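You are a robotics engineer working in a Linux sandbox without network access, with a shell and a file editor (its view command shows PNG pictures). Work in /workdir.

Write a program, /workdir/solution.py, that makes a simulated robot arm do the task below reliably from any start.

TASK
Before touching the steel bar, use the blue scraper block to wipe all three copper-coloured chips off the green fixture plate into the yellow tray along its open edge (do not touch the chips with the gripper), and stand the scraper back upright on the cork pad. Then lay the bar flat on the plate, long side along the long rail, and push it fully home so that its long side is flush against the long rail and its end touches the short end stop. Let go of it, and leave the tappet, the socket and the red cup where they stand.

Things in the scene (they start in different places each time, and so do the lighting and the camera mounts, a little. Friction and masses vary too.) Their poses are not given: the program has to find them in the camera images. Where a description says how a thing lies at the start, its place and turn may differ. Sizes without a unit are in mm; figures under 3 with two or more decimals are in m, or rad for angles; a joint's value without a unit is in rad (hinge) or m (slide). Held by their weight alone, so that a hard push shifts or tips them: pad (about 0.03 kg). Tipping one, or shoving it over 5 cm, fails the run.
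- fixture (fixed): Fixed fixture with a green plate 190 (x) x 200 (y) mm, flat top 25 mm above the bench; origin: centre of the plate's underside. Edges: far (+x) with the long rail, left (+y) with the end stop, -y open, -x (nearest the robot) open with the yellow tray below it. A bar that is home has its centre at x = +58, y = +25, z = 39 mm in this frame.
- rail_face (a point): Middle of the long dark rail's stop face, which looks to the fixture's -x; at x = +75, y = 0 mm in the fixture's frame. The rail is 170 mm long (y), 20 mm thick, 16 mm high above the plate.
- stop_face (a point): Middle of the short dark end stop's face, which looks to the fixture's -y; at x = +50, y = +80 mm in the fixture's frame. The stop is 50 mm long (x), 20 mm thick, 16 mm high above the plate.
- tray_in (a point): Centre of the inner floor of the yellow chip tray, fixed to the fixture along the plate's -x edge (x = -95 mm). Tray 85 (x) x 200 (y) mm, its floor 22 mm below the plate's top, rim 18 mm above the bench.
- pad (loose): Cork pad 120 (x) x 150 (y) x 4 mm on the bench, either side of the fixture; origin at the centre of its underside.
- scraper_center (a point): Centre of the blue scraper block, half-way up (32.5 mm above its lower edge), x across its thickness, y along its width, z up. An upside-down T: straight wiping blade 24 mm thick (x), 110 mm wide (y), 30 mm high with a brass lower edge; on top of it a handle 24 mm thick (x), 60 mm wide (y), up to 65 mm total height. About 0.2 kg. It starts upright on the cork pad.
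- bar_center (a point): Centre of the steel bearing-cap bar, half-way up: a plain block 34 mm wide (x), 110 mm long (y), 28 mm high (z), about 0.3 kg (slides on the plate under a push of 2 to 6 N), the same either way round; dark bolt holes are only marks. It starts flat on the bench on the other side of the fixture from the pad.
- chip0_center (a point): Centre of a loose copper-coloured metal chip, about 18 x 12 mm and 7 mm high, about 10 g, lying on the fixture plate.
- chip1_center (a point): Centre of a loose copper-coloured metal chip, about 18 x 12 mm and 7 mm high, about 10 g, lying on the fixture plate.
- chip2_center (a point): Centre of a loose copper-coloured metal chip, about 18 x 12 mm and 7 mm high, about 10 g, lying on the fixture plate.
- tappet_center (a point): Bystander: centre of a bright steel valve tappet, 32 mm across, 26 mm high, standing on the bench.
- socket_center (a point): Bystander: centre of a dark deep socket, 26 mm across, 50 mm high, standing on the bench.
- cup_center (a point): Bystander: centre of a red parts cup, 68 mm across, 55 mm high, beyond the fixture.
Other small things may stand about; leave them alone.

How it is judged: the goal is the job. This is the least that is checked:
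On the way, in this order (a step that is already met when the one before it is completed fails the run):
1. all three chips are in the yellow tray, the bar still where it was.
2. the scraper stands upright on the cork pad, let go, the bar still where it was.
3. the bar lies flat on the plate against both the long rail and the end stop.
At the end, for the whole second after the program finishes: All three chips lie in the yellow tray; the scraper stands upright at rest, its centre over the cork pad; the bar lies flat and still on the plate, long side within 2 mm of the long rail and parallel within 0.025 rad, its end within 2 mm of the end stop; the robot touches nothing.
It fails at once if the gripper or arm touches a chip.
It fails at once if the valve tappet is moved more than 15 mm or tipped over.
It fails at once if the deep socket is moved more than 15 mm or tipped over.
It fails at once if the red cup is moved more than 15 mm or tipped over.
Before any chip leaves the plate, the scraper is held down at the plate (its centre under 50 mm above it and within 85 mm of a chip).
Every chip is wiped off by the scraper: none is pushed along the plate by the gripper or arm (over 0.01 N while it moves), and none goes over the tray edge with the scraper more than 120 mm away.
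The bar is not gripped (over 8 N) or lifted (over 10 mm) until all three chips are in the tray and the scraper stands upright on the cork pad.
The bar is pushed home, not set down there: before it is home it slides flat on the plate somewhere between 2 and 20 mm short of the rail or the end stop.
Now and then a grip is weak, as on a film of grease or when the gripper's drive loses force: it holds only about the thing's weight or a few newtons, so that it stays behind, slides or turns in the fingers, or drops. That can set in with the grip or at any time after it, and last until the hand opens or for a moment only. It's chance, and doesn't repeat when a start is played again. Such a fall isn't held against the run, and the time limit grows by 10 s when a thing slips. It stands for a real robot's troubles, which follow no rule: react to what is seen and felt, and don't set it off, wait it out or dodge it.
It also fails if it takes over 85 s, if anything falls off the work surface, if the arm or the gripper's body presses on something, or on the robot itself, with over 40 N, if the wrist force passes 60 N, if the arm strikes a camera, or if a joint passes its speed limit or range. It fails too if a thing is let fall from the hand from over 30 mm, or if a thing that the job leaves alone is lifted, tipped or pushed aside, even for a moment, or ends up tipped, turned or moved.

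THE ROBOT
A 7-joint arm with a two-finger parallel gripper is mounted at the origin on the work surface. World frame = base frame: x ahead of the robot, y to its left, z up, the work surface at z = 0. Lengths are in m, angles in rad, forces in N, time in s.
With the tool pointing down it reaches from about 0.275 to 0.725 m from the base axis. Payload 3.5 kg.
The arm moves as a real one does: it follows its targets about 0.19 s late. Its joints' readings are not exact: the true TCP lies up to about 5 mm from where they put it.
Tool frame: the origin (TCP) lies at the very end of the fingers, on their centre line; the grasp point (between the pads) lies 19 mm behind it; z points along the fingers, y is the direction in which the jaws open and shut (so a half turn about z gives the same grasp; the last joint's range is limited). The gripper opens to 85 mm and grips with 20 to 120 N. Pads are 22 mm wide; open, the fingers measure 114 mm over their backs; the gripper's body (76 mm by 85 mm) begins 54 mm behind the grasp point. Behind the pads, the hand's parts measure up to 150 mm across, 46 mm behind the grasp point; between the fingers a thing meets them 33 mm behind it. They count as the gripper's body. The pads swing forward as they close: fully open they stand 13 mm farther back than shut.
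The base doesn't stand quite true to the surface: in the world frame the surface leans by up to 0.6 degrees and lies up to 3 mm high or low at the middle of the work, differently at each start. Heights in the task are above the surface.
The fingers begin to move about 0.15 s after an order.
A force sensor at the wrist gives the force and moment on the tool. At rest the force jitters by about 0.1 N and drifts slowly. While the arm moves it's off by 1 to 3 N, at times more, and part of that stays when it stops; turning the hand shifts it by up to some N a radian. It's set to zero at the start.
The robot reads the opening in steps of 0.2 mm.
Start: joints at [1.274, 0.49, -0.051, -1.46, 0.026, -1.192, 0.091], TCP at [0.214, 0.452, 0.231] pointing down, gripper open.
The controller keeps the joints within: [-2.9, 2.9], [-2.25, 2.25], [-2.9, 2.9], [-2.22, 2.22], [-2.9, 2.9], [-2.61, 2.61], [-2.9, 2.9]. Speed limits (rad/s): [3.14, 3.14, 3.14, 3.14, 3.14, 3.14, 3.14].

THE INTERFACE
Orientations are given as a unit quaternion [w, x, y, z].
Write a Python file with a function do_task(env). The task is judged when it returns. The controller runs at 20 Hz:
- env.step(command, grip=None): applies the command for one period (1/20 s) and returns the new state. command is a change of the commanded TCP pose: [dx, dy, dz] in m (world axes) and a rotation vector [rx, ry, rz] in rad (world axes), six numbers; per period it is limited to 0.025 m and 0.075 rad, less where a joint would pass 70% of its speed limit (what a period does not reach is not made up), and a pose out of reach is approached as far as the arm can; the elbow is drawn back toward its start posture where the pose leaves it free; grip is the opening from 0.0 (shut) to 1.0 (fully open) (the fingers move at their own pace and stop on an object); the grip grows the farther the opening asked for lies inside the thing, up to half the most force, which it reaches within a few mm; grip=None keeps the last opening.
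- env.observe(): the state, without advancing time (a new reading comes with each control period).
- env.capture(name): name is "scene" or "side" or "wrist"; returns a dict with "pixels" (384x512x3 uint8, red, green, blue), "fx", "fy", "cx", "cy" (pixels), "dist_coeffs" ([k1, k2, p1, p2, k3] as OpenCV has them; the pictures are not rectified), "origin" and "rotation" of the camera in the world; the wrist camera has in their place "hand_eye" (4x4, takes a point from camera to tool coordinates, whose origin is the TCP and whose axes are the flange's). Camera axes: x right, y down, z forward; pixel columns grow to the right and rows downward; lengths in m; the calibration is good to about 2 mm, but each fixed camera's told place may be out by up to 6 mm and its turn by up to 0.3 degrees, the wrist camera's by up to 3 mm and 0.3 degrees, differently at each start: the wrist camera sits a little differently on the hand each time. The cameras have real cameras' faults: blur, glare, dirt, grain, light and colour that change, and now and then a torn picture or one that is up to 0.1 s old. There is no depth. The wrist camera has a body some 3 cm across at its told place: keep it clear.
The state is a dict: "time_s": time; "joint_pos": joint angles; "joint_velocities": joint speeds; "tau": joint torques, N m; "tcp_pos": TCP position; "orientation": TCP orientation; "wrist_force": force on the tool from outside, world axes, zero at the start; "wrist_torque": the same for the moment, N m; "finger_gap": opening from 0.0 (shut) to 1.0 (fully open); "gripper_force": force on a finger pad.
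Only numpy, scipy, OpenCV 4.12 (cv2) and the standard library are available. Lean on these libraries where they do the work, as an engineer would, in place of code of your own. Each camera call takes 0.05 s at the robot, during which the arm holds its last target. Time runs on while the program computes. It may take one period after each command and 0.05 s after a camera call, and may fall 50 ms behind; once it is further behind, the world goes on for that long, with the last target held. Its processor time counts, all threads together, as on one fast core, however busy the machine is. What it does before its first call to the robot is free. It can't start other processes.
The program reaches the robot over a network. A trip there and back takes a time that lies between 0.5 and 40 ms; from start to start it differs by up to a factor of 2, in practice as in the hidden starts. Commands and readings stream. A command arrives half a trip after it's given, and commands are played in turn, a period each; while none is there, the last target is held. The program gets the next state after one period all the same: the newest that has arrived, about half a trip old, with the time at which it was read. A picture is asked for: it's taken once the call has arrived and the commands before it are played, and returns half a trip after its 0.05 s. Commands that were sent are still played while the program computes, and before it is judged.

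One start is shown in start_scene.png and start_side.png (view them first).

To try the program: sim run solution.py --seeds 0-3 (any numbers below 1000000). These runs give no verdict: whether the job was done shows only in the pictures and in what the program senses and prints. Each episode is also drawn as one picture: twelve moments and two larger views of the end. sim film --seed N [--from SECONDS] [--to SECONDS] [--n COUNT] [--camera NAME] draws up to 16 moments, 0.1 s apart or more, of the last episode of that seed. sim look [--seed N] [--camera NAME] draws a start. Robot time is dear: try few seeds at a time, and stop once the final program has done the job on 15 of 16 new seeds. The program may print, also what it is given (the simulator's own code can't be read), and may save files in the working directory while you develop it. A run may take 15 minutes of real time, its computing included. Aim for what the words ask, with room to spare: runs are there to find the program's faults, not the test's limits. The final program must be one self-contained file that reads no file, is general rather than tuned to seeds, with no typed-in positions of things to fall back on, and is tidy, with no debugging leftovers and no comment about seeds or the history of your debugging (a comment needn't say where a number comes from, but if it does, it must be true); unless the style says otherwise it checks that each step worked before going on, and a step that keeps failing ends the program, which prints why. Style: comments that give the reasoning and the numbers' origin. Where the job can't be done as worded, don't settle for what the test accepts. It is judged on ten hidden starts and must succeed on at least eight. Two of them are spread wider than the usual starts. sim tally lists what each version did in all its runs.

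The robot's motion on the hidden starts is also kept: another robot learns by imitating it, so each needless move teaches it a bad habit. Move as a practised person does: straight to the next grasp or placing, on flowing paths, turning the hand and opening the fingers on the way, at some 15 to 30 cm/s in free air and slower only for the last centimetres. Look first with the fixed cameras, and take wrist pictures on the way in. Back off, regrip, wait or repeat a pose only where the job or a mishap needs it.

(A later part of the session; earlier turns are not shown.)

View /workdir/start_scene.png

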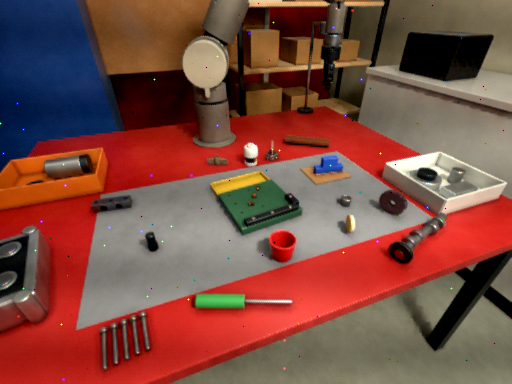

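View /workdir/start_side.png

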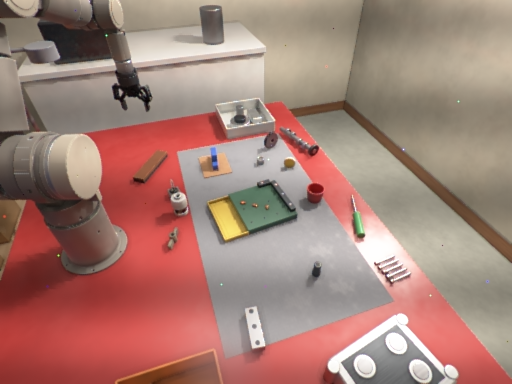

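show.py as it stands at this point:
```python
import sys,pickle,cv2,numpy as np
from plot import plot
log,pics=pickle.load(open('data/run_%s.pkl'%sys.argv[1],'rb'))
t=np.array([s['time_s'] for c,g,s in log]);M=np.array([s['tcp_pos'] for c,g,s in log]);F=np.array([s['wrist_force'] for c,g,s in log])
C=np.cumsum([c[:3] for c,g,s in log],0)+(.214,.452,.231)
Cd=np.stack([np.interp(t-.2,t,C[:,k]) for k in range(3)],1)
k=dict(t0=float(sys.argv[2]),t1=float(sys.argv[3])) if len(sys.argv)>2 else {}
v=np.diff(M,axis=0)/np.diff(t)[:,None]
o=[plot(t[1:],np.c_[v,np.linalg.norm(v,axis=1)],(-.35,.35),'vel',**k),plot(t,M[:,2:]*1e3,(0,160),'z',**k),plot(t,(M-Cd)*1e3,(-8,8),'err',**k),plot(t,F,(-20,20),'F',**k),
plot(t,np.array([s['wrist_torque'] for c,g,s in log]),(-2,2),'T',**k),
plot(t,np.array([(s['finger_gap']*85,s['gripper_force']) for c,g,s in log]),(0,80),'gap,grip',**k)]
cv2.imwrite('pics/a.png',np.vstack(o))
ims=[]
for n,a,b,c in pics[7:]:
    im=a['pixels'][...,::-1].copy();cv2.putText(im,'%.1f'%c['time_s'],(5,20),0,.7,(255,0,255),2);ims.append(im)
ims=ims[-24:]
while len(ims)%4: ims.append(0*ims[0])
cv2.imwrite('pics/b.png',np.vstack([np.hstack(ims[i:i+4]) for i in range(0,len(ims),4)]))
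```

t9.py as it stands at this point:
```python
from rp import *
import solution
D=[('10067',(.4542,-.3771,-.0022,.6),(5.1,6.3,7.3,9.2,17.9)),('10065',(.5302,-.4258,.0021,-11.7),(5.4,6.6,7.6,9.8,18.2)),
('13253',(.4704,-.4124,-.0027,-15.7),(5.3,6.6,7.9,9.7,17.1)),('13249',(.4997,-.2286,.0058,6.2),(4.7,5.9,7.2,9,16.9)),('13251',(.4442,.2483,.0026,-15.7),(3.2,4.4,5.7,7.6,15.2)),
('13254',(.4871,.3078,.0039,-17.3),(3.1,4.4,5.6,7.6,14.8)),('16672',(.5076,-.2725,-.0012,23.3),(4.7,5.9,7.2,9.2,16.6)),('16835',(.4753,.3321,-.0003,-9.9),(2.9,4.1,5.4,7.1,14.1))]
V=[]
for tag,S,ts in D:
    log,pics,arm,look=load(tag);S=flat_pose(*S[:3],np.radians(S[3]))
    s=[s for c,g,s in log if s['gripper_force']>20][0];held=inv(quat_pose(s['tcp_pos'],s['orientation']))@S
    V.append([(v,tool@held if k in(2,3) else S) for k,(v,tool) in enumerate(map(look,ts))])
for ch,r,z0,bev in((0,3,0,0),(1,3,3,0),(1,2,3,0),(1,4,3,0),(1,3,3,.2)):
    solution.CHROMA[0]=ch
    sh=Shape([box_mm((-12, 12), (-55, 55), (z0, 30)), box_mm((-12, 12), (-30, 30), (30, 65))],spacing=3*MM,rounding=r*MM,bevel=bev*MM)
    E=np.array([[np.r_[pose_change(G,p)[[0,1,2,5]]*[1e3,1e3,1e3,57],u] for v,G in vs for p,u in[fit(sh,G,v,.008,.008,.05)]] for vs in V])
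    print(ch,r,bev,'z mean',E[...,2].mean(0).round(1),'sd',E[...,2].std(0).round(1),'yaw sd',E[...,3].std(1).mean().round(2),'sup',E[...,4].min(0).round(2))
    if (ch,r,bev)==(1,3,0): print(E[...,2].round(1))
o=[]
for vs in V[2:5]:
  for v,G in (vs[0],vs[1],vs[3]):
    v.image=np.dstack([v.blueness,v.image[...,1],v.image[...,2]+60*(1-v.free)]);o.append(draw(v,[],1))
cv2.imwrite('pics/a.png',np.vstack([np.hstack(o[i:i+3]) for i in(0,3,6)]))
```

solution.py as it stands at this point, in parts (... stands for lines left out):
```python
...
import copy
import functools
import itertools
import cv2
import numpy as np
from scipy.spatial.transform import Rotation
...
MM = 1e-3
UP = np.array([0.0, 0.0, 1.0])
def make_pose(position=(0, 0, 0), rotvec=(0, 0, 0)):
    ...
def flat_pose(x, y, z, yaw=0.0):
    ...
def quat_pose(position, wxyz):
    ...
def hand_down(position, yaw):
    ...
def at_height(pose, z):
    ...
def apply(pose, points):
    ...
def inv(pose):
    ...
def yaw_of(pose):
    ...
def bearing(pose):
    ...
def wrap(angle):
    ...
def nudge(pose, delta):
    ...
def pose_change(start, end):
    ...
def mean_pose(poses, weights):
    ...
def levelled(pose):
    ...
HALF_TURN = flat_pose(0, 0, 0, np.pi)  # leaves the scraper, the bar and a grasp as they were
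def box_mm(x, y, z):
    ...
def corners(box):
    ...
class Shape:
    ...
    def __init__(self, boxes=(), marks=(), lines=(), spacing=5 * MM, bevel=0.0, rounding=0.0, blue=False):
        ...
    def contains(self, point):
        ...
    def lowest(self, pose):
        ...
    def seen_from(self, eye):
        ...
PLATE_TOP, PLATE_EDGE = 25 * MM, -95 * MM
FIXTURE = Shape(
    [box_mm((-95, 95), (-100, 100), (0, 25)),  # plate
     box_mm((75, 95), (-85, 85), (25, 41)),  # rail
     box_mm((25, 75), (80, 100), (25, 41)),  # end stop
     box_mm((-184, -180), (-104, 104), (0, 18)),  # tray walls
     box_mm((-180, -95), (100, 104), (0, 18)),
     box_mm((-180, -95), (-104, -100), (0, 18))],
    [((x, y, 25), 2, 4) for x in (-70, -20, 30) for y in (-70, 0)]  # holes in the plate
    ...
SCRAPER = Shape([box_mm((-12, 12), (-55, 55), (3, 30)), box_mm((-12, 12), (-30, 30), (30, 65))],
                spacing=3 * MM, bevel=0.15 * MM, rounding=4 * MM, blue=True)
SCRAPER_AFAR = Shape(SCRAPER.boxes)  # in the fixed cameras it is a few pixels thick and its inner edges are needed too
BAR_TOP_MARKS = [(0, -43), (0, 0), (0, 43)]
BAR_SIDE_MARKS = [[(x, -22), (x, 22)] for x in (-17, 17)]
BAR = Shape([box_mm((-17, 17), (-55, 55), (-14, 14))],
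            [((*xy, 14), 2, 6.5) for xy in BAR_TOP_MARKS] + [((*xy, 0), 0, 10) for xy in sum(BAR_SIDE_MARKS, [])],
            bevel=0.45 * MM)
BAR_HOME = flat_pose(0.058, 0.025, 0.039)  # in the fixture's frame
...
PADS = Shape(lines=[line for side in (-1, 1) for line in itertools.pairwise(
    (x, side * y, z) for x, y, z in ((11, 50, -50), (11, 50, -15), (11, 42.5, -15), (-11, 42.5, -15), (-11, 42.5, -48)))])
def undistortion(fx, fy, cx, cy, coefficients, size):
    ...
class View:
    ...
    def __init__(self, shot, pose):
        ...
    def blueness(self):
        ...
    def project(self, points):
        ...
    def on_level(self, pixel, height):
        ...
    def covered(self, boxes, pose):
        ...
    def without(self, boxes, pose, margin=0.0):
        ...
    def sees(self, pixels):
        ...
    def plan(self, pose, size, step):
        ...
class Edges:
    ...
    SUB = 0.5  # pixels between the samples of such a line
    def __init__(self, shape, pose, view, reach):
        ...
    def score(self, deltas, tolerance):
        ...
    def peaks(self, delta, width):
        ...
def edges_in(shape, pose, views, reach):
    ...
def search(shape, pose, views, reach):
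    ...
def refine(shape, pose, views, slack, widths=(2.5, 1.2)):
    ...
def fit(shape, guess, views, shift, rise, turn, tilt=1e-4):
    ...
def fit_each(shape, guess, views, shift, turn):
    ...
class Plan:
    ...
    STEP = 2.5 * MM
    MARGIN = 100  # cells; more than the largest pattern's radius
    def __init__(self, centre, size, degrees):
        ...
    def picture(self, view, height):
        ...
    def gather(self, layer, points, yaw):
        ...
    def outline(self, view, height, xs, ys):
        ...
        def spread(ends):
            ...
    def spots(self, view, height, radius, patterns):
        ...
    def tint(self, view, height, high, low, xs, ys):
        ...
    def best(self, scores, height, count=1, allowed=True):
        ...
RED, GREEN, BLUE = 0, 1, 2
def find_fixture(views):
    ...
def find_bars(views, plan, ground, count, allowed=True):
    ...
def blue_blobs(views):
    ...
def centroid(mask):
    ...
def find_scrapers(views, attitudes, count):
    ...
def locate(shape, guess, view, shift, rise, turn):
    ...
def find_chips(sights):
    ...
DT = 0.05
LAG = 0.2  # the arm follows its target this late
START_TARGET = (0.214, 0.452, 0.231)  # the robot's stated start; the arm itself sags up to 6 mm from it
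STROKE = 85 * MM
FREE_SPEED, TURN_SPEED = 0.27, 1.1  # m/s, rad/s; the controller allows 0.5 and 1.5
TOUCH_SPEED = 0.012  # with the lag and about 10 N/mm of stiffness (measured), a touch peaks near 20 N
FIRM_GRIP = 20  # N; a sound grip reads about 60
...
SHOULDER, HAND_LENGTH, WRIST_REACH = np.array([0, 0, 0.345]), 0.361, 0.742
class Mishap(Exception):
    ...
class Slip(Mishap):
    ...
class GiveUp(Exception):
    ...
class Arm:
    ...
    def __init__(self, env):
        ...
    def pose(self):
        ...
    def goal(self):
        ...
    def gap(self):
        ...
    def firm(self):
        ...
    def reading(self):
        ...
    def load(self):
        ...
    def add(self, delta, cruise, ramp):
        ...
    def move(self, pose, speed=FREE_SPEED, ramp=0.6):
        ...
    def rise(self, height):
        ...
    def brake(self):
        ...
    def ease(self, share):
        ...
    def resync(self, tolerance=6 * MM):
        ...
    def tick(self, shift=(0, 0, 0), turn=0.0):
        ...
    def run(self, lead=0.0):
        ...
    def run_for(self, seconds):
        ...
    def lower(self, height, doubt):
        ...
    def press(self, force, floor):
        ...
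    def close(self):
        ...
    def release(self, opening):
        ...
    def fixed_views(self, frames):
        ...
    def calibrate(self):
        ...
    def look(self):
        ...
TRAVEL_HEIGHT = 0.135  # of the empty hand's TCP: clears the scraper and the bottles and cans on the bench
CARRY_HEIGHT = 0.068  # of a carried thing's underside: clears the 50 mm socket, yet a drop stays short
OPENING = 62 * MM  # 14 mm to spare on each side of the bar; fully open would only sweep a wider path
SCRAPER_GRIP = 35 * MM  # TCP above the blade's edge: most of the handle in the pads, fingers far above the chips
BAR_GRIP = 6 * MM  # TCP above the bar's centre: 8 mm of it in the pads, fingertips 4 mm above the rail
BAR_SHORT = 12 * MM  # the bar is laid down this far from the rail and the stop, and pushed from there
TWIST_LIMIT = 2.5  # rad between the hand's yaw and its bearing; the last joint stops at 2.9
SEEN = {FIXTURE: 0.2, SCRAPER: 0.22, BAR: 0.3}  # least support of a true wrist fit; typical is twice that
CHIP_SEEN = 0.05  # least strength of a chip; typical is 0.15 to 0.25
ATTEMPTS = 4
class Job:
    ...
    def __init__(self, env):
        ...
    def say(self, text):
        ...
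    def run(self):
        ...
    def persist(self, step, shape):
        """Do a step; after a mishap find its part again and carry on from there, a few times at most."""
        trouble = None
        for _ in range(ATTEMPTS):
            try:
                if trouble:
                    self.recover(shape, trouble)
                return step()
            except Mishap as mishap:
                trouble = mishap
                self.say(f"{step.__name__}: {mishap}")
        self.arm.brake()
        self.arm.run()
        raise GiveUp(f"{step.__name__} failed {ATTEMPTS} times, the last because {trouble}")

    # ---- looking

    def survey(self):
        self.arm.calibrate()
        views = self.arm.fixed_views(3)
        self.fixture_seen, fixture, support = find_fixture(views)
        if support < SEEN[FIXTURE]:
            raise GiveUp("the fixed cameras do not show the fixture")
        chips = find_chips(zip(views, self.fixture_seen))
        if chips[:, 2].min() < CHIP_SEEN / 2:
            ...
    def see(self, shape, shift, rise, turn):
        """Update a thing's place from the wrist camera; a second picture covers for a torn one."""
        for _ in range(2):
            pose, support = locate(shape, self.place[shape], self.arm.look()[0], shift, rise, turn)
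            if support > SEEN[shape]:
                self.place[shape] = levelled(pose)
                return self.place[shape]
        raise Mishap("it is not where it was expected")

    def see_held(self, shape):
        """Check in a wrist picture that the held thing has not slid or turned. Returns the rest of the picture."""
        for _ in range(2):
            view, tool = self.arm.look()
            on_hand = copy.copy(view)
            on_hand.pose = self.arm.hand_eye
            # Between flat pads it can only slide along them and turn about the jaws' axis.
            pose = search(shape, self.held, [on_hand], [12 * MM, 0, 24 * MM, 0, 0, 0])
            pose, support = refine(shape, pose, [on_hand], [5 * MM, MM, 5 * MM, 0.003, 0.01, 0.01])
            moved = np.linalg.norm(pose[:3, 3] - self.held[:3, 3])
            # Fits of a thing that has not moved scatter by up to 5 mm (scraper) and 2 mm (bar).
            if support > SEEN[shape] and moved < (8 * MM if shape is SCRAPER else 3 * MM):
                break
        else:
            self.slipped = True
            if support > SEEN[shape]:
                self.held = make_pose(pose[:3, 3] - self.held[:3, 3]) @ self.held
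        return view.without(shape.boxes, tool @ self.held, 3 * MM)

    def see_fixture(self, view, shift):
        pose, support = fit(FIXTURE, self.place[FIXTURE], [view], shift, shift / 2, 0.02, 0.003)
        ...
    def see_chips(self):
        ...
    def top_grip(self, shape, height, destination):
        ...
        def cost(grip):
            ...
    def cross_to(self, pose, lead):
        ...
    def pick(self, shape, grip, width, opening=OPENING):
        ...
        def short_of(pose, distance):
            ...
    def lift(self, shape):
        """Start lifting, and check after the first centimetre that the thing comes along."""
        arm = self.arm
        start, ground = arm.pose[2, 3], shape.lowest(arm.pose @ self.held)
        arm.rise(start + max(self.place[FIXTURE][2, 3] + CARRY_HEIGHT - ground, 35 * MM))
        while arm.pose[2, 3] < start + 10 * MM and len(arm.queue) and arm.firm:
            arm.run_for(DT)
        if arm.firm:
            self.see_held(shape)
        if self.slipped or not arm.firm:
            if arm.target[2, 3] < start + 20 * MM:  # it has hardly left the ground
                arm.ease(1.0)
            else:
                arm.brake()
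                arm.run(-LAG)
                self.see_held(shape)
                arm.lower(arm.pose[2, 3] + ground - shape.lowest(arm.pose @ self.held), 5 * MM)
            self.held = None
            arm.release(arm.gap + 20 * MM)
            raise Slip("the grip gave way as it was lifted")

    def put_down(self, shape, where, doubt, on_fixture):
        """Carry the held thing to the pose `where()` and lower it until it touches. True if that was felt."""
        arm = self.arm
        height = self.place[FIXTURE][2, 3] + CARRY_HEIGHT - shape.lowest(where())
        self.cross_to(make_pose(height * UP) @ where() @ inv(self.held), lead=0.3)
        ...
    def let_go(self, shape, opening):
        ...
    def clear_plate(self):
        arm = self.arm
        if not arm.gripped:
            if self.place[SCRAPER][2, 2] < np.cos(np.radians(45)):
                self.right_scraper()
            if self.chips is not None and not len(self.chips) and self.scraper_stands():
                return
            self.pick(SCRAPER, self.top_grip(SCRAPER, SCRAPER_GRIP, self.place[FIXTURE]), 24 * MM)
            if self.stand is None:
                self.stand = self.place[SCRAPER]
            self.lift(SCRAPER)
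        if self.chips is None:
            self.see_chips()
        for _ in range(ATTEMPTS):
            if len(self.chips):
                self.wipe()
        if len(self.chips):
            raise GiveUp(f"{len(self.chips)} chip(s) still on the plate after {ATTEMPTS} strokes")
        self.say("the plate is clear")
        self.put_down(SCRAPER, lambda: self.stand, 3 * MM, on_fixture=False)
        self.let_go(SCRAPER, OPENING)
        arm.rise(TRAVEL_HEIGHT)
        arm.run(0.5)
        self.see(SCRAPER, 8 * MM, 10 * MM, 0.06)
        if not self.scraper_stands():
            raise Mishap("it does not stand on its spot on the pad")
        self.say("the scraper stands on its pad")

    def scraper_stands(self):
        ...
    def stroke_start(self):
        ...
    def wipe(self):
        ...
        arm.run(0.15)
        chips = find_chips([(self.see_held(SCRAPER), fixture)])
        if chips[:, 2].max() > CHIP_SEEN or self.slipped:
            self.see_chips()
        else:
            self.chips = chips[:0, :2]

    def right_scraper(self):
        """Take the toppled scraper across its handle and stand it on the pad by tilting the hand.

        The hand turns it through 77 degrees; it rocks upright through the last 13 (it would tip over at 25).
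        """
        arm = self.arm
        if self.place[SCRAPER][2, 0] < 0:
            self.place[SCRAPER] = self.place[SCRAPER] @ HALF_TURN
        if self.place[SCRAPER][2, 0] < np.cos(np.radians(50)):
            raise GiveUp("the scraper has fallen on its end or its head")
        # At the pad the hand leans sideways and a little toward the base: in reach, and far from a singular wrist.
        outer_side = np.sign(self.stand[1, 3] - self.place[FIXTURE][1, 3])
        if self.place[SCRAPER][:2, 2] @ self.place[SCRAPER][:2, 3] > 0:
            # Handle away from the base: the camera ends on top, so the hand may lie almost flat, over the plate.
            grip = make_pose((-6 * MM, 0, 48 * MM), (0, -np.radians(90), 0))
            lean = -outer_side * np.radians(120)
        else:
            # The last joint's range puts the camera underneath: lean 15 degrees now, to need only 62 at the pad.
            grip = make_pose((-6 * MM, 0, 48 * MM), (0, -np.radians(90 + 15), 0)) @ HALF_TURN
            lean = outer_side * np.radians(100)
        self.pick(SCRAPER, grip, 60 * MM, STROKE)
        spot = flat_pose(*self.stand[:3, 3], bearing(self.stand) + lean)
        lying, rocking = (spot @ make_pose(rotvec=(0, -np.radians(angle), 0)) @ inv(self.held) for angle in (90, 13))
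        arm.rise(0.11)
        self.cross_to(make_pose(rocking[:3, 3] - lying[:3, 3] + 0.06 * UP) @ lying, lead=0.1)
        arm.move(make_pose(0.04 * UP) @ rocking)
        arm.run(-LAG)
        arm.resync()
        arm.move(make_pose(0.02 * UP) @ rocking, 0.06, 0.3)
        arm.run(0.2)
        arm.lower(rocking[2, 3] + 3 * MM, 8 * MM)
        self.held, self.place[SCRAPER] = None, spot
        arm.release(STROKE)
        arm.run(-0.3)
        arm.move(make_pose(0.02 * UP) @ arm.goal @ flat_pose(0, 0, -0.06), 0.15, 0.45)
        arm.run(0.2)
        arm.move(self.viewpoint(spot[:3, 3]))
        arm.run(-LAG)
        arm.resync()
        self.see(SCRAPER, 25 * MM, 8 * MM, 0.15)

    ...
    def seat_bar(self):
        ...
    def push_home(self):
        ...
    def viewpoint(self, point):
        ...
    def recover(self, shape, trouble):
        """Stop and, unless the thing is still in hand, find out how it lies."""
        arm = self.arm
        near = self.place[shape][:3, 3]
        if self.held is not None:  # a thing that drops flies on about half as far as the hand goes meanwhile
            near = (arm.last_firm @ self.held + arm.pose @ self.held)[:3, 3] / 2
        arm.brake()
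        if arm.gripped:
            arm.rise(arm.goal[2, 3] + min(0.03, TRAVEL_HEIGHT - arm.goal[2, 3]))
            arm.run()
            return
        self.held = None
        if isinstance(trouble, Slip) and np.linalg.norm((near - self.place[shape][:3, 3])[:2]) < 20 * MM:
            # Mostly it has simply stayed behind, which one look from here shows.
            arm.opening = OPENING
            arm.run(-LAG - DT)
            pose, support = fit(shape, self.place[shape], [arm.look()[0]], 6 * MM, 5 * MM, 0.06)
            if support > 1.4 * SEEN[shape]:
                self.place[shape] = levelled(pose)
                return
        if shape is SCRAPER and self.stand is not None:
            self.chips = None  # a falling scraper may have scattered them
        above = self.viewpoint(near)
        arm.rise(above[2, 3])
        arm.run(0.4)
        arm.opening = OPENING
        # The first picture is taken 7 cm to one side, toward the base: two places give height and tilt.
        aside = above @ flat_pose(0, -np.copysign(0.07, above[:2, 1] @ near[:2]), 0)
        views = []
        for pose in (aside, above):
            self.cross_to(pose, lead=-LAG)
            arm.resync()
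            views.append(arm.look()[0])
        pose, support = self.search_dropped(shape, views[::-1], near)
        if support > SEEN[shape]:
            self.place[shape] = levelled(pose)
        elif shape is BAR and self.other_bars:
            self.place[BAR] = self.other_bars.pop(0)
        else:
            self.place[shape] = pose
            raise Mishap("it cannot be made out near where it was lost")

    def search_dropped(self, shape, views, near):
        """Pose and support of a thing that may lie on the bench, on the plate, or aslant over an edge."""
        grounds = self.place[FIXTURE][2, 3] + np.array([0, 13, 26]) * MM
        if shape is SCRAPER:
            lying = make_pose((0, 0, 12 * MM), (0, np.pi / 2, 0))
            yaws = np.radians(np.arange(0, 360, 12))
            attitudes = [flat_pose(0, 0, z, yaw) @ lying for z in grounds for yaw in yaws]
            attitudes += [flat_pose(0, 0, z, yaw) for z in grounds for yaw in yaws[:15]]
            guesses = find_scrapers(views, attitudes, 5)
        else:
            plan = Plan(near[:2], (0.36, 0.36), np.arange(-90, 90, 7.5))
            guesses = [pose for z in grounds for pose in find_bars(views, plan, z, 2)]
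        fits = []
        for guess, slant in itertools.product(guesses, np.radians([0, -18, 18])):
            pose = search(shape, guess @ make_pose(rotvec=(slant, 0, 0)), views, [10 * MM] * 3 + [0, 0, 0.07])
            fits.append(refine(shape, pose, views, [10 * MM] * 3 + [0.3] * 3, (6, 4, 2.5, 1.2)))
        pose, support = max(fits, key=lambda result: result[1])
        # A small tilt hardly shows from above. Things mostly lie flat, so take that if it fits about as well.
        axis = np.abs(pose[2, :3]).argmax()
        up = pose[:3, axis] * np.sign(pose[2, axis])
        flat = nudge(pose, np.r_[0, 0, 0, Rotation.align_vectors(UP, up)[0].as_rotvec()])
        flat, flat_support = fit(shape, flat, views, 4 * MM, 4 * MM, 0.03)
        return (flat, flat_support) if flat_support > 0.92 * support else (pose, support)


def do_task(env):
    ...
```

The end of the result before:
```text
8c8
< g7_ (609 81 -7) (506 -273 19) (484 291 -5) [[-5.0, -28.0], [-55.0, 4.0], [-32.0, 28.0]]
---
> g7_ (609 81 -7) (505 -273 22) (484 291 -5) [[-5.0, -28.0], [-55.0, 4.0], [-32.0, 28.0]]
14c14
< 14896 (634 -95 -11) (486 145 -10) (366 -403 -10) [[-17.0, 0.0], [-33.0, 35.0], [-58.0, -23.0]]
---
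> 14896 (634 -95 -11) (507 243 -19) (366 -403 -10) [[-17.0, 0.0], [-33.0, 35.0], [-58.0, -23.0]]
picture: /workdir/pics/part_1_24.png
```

```bash
cd /workdir && sim tally | tail -15; sim film --seed 24 --n 12 --from 15.5 --camera side 2>&1 | tail -2
```

View /workdir/pics/part_1_24.png

```text
version 1, grab.py: 1 runs, on seeds 0; peak wrist force 0 N, highest fall 0 mm, largest shift of a thing to be left alone 0 mm
version 2, grab.py: 11 runs, on seeds 1-11; peak wrist force 0 N, highest fall 0 mm, largest shift of a thing to be left alone 0 mm
version 3, survey.py: 1 runs, on seeds 0; peak wrist force 2 N, highest fall 0 mm, largest shift of a thing to be left alone 0 mm
version 4, calib.py: 2 runs, on seeds 1-2; peak wrist force 46 N, highest fall 0 mm, largest shift of a thing to be left alone 0 mm
version 5, dev.py: 8 runs, on seeds 1-8; peak wrist force 26 N, highest fall 8 mm, largest shift of a thing to be left alone 0 mm
version 6, dev.py: 8 runs, on seeds 0,9-15; peak wrist force 25 N, highest fall 31 mm, largest shift of a thing to be left alone 0 mm
version 7, dev.py: 3 runs, on seeds 16-18; peak wrist force 25 N, highest fall 8 mm, largest shift of a thing to be left alone 0 mm
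version 8, dev.py: 6 runs, on seeds 19-24; peak wrist force 61 N, highest fall 34 mm, largest shift of a thing to be left alone 0 mm
The program as it stands hasn't run.
picture: /workdir/pics/part_2_24.png
```

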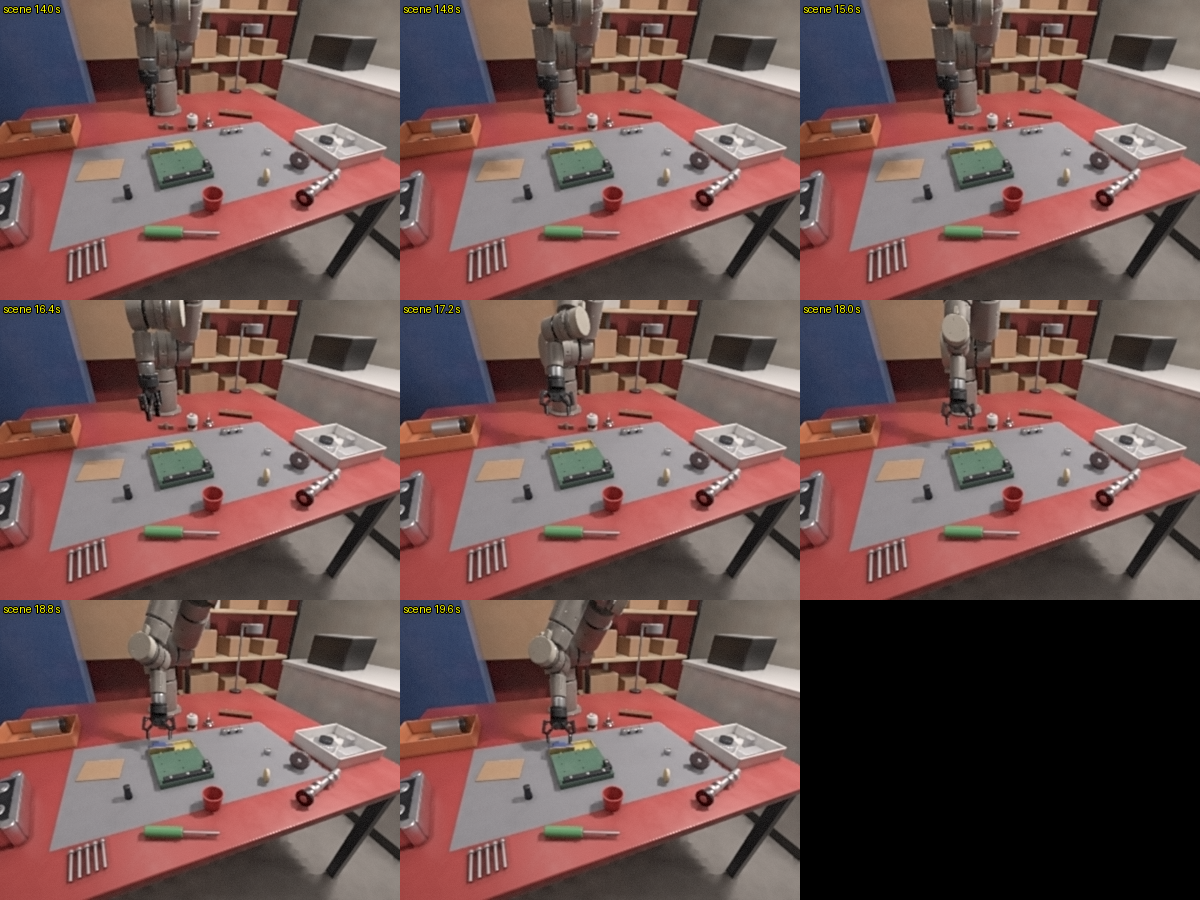

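View /workdir/pics/part_2_24.png

```bash
cd /workdir && sim film --seed 24 --n 4 --from 18.2 --camera wrist 2>&1 | tail -2
```

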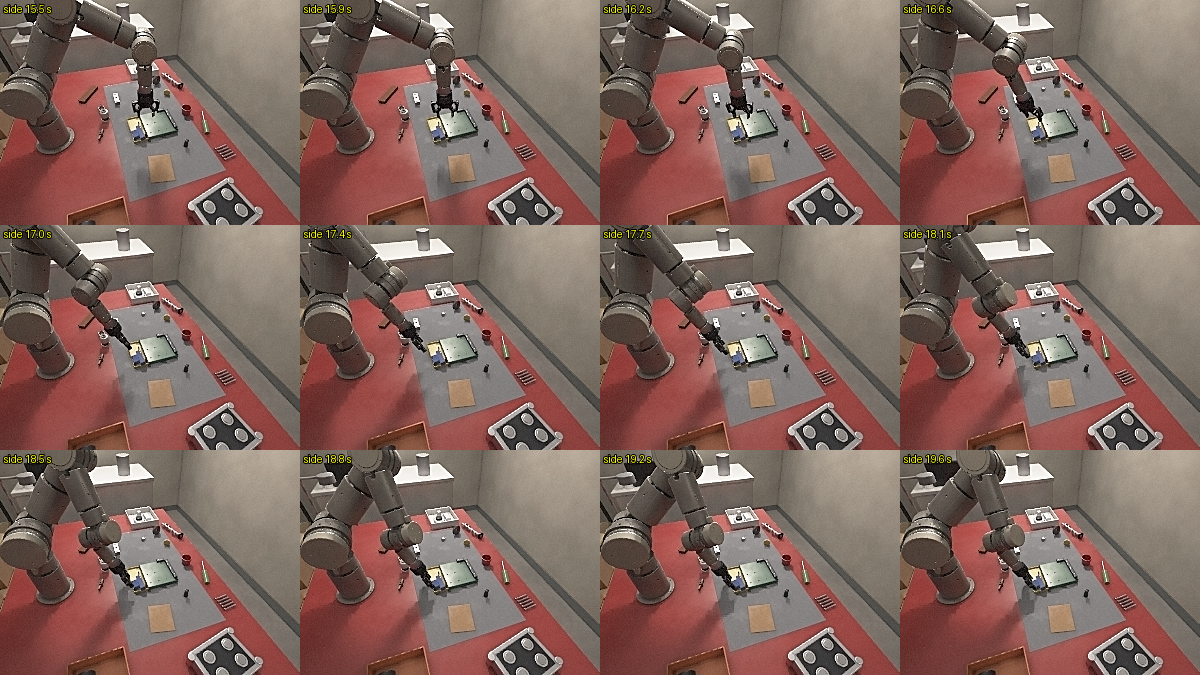

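```text
picture: /workdir/pics/part_3_24.png
```

```bash
cd /workdir && python - <<'E'
s=open('solution.py').read()
def rep(a,b):
    global s
    assert s.count(a)==1,a
    s=s.replace(a,b)
rep('''            if self.stand is None:
                self.stand = self.place[SCRAPER]
''','''            if self.stand is None or self.scraper_stands():  # the same sight as the grip's, so their errors cancel
                self.stand = self.place[SCRAPER]
''')
rep('''        self.pick(SCRAPER, grip, 60 * MM, STROKE)
''','''        self.pick(SCRAPER, self.clear_of_fixture(grip), 60 * MM, STROKE)
''')
rep('''    def right_scraper(self):
''','''    def clear_of_fixture(self, grip):
        """A grip on the toppled scraper's handle, made shallower if the fingertips would meet the fixture."""
        # Where the tips pass as they close from fully open to the handle's 60 mm, with 2 mm to spare.
        tips = np.array([(x, side * y, -0.2 * (y - 20)) for x in range(-13, 14, 3) for y in range(31, 59, 3)
                         for side in (-1, 1)]) * MM
        for back in (0, 3 * MM, 6 * MM):  # any shallower and the pads would hold less than 7 mm of it
            shallow = grip @ flat_pose(0, 0, -back)
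            if not any(map(FIXTURE.contains, apply(inv(self.place[FIXTURE]) @ self.place[SCRAPER] @ shallow, tips))):
                return shallow
        raise GiveUp("the scraper has fallen where the fixture leaves the fingers no room")

    def right_scraper(self):
''')
a=s.index("        near = self.place[shape][:3, 3]\n        if self.held is not None:");b=s.index("            # Mostly it has simply stayed behind")
s=s[:a]+'''        arm.brake()
        arm.free_steps = 0  # the fingers may still be resting on what they have lost
        if arm.gripped:
            arm.rise(arm.goal[2, 3] + min(0.03, TRAVEL_HEIGHT - arm.goal[2, 3]))
            arm.run()
            return
        near = self.place[shape][:3, 3]
        if self.held is not None:  # a thing that drops flies on about half as far as the hand goes meanwhile
            near = (arm.last_firm @ self.held + arm.pose @ self.held)[:3, 3] / 2
            self.held = None
        if np.linalg.norm((near - self.place[shape][:3, 3])[:2]) > 20 * MM:
            self.place[shape] = flat_pose(*near)
        elif isinstance(trouble, Slip):
'''+s[b:]
rep('''        if support > SEEN[shape]:
            self.place[shape] = levelled(pose)
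        elif shape is BAR and self.other_bars:
            self.place[BAR] = self.other_bars.pop(0)
        else:
            self.place[shape] = pose
            raise''','''        if support > 1.2 * SEEN[shape]:  # the best of many tries must fit better than a single one
            self.place[shape] = levelled(pose)
        elif shape is BAR and self.other_bars:
            self.place[BAR] = self.other_bars.pop(0)
        else:
            if shape is SCRAPER:  # its colour still says where to look next
                self.place[SCRAPER] = pose
            raise''')
rep('''            fits.append(refine(shape, pose, views, [10 * MM] * 3 + [0.3] * 3, (6, 4, 2.5, 1.2)))
''','''            pose, support = refine(shape, pose, views, [10 * MM] * 3 + [0.3] * 3, (6, 4, 2.5, 1.2))
            # With one end up on the rail the bar slopes by 25 degrees; a steeper fit has found other edges.
            fits.append((pose, support * (shape is SCRAPER or pose[2, 2] > np.cos(np.radians(30)))))
''')
rep('''        return (flat, flat_support) if flat_support > 0.92 * support else (pose, support)''','''        return (flat, flat_support) if flat_support > 0.92 * support > 0 else (pose, support)''')
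open('solution.py','w').write(s)
E
grep -h . faults/*; rm faults/*; python -c "import solution"; python - <<'E'
import pickle,glob
E
sed -n '/def recover/,/def search_dropped/p' solution.py
```

```text
('T',.3,1,0)
('B',2,8)
('S','z<.07 and c[0]<-.006',8)
('B','path>150 and z<.072 and c[2]<0',1)
('B','path>150 and z<.05 and c[1]>.0008',30)
('S','path>600 and z>.09',3)
    def recover(self, shape, trouble):
        """Stop and, unless the thing is still in hand, find out how it lies."""
        arm = self.arm
        arm.brake()
        arm.free_steps = 0  # the fingers may still be resting on what they have lost
        if arm.gripped:
            arm.rise(arm.goal[2, 3] + min(0.03, TRAVEL_HEIGHT - arm.goal[2, 3]))
            arm.run()
            return
        near = self.place[shape][:3, 3]
        if self.held is not None:  # a thing that drops flies on about half as far as the hand goes meanwhile
            near = (arm.last_firm @ self.held + arm.pose @ self.held)[:3, 3] / 2
            self.held = None
        if np.linalg.norm((near - self.place[shape][:3, 3])[:2]) > 20 * MM:
            self.place[shape] = flat_pose(*near)
        elif isinstance(trouble, Slip):
            # Mostly it has simply stayed behind, which one look from here shows.
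            arm.opening = OPENING
            arm.run(-LAG - DT)
            pose, support = fit(shape, self.place[shape], [arm.look()[0]], 6 * MM, 5 * MM, 0.06)
            if support > 1.4 * SEEN[shape]:
                self.place[shape] = levelled(pose)
                return
        if shape is SCRAPER and self.stand is not None:
            self.chips = None  # a falling scraper may have scattered them
        above = self.viewpoint(near)
        arm.rise(above[2, 3])
        arm.run(0.4)
        arm.opening = OPENING
        # The first picture is taken 7 cm to one side, toward the base: two places give height and tilt.
        aside = above @ flat_pose(0, -np.copysign(0.07, above[:2, 1] @ near[:2]), 0)
        views = []
        for pose in (aside, above):
            self.cross_to(pose, lead=-LAG)
            arm.resync()
            views.append(arm.look()[0])
        pose, support = self.search_dropped(shape, views[::-1], near)
        if support > 1.2 * SEEN[shape]:  # the best of many tries must fit better than a single one
            self.place[shape] = levelled(pose)
        elif shape is BAR and self.other_bars:
            self.place[BAR] = self.other_bars.pop(0)
        else:
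            if shape is SCRAPER:  # its colour still says where to look next
                self.place[SCRAPER] = pose
            raise Mishap("it cannot be made out near where it was lost")

    def search_dropped(self, shape, views, near):
```

```bash
cd /workdir && echo "('B','path>150 and z<.072 and c[2]<0',1)" > faults/a.txt && sim run dev.py --seeds 21 2>&1 | tail -20
```

```text
seed 21: ran (35.33 s, 1.07 s of it while the program computed)
  peaks (forces smoothed over 0.04 s; joint_speed as a share of its limit): {'wrist_N': 21.55, 'joint_speed': 0.26}
  printed:
    tag 28145 ('B', 'path>150 and z<.072 and c[2]<0', 1)
      touch True -1.7; 10.2 s  the plate is clear
      touch True -0.1; 14.2 s  the scraper stands on its pad
      INJECT B 22.6583 [ 0.685 -0.087  0.069]
     23.0 s  seat_bar: it slipped out of the fingers
      dropped at [694.5 -88.8  35.6] [ -0.   -0.  -11.2] 0.56
      touch True -0.1; 33.9 s  the bar is home: -0.3 mm from the rail, -0.3 mm from the stop, -0.000 rad askew
      sup P0.38 F0.16 F0.31 A0.18 A0.37 B0.16 B0.49 B0.10 B0.15 B0.10 B0.19 S0.60 S0.54 S0.68 S0.68 S0.68 S0.59 S0.56 S0.55 F0.33 S0.46 S0.60 S0.58 B0.62 B0.46 B0.43 B0.46 F0.40 B0.60 B0.50 B0.46 B0.45 F0.41 F0.41 B0.58
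seed 21 drawn, picture: /workdir/pics/film_41_21.png
1 run
```

```bash
cd /workdir && rm faults/*; python show.py 28145 29.5 34
```

View /workdir/pics/a.png

View /workdir/pics/film_41_21.png

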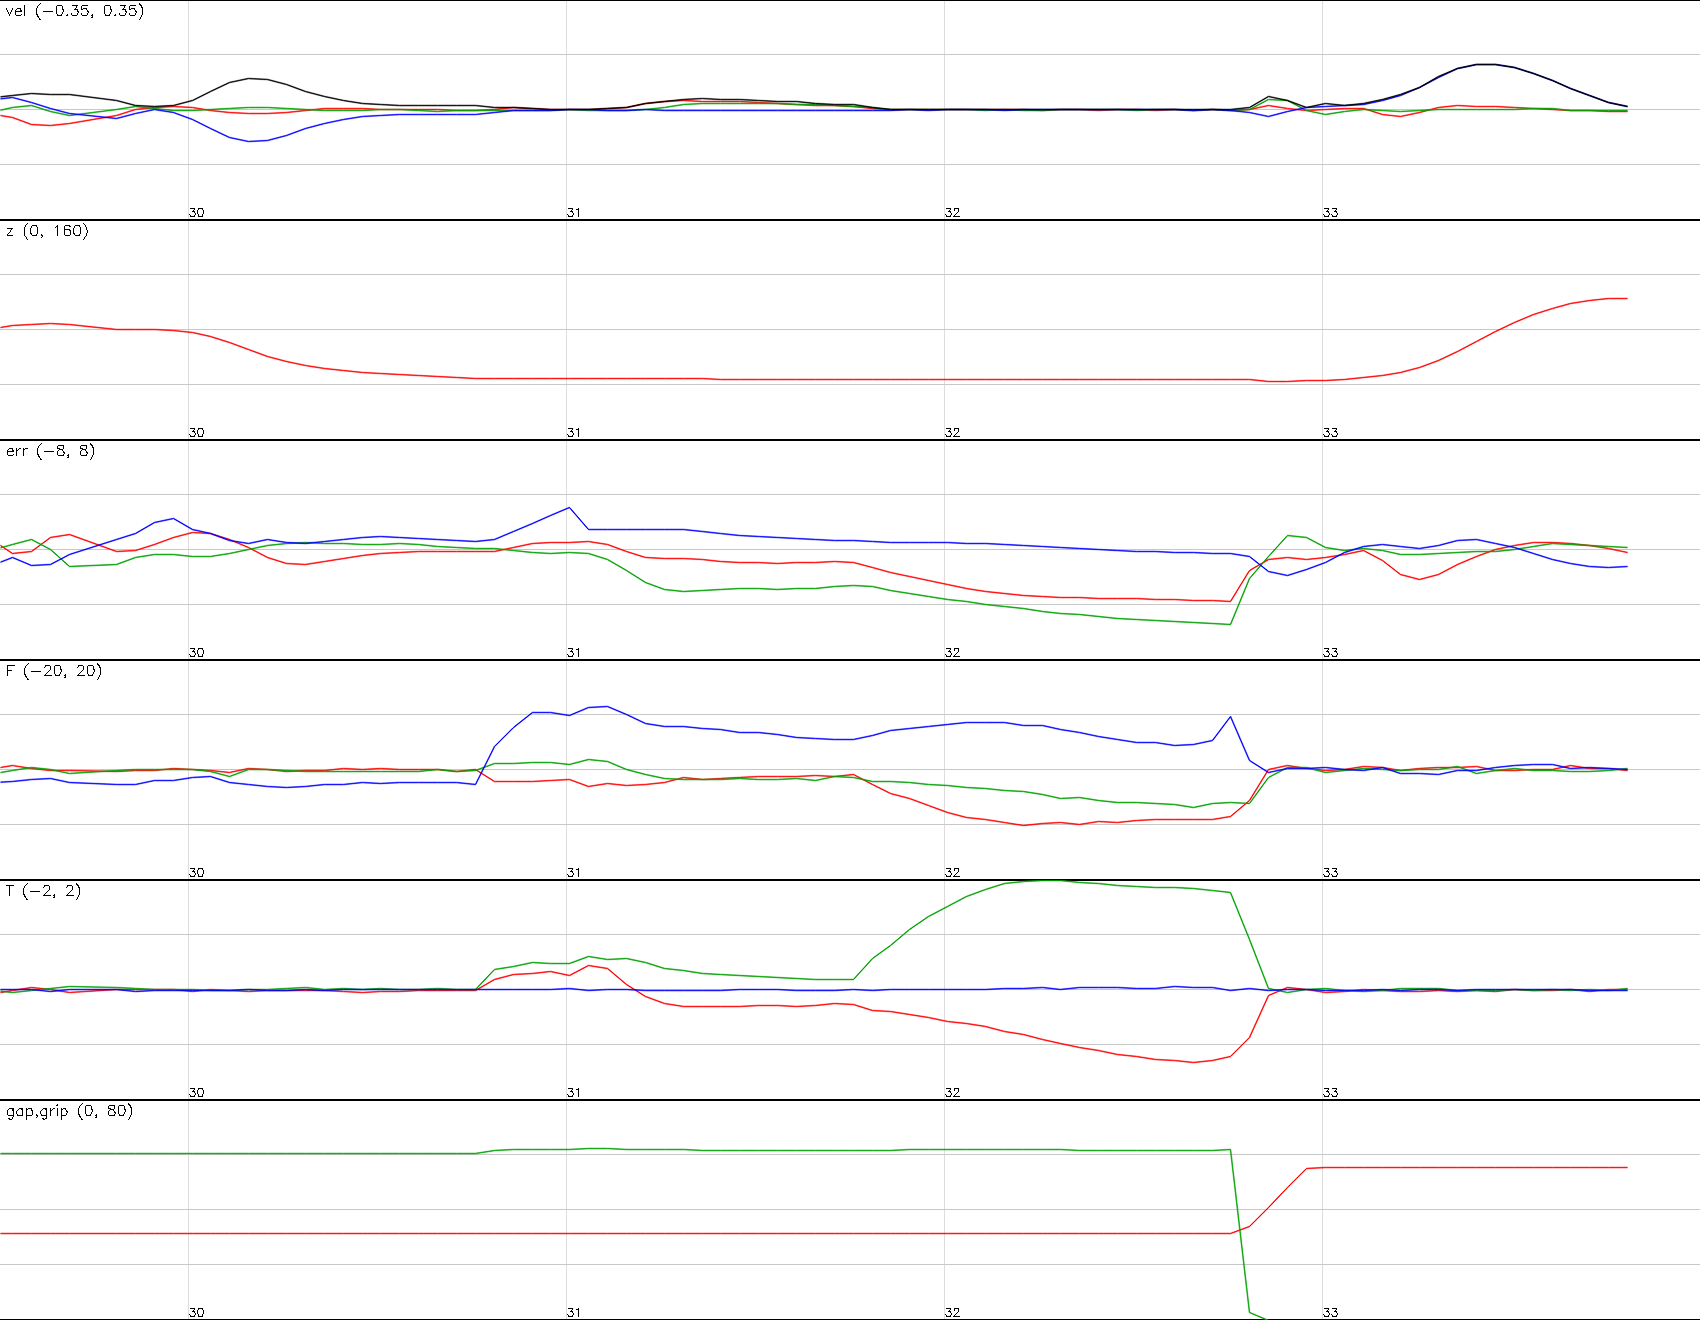

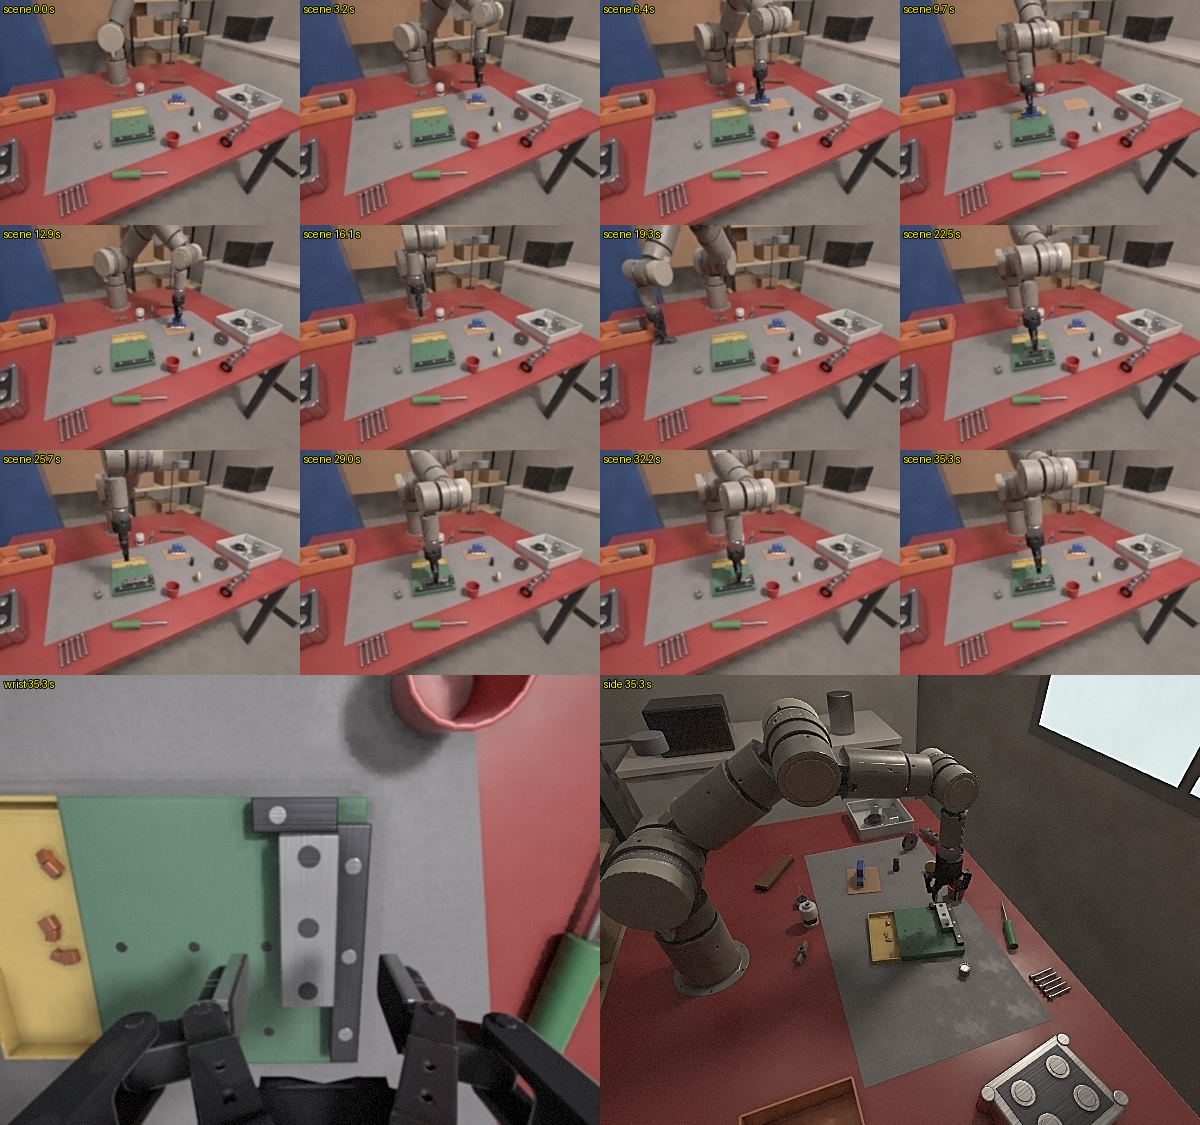

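```bash
cd /workdir && (python -m pyflakes solution.py 2>&1 | head); awk 'length>120{print FILENAME": "FNR": "length}' solution.py; grep -n -i -E "seed|debug|todo|open\(|pickle" solution.py; python - <<'E'
import ast,re
s=open('solution.py').read()
t=ast.parse(s)
for n in ast.walk(t):
    if isinstance(n,(ast.FunctionDef,ast.ClassDef)) and len(re.findall(r'\b'+n.name+r'\b',s))<2: print('unused',n.name)
for n in set(re.findall(r'\b[A-Z_]{3,}\b',s)):
    if len(re.findall(r'\b'+n+r'\b',s))<2: print('once',n)
for n in set(re.findall(r'self\.(\w+)',s)):
    if len(re.findall(r'\b'+n+r'\b',s))<2: print('attr once',n)
E
sim run solution.py --seeds 100-103 2>&1
```

```text
solution.py: 184: 122
unused do_task
once BORDER_CONSTANT
seed 100: ran (26.7 s, 0.52 s of it while the program computed)
  peaks (forces smoothed over 0.04 s; joint_speed as a share of its limit): {'wrist_N': 22.11, 'joint_speed': 0.36}
  printed:
      9.8 s  the plate is clear
     13.4 s  the scraper stands on its pad
     25.4 s  the bar is home: -0.5 mm from the rail, -0.3 mm from the stop, -0.000 rad askew
seed 101: ran (28.77 s, 0.47 s of it while the program computed)
  peaks (forces smoothed over 0.04 s; joint_speed as a share of its limit): {'wrist_N': 15.49, 'joint_speed': 0.29}
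  printed:
     11.5 s  the plate is clear
     15.1 s  the scraper stands on its pad
     27.5 s  the bar is home: -0.0 mm from the rail, -0.3 mm from the stop, 0.001 rad askew
seed 102: ran (28.17 s, 0.52 s of it while the program computed)
  peaks (forces smoothed over 0.04 s; joint_speed as a share of its limit): {'wrist_N': 14.9, 'joint_speed': 0.32}
  printed:
     11.6 s  the plate is clear
     15.8 s  the scraper stands on its pad
     26.9 s  the bar is home: -0.4 mm from the rail, -0.1 mm from the stop, 0.004 rad askew
seed 103: ran (27.67 s, 0.34 s of it while the program computed)
  peaks (forces smoothed over 0.04 s; joint_speed as a share of its limit): {'wrist_N': 19.74, 'joint_speed': 0.22}
  printed:
      9.7 s  the plate is clear
     13.8 s  the scraper stands on its pad
     26.4 s  the bar is home: -0.1 mm from the rail, 0.1 mm from the stop, -0.001 rad askew
seed 100 drawn, picture: /workdir/pics/film_45_100.png
seed 101 drawn, picture: /workdir/pics/film_45_101.png
seed 102 drawn, picture: /workdir/pics/film_45_102.png
seed 103 drawn, picture: /workdir/pics/film_45_103.png
4 run
```

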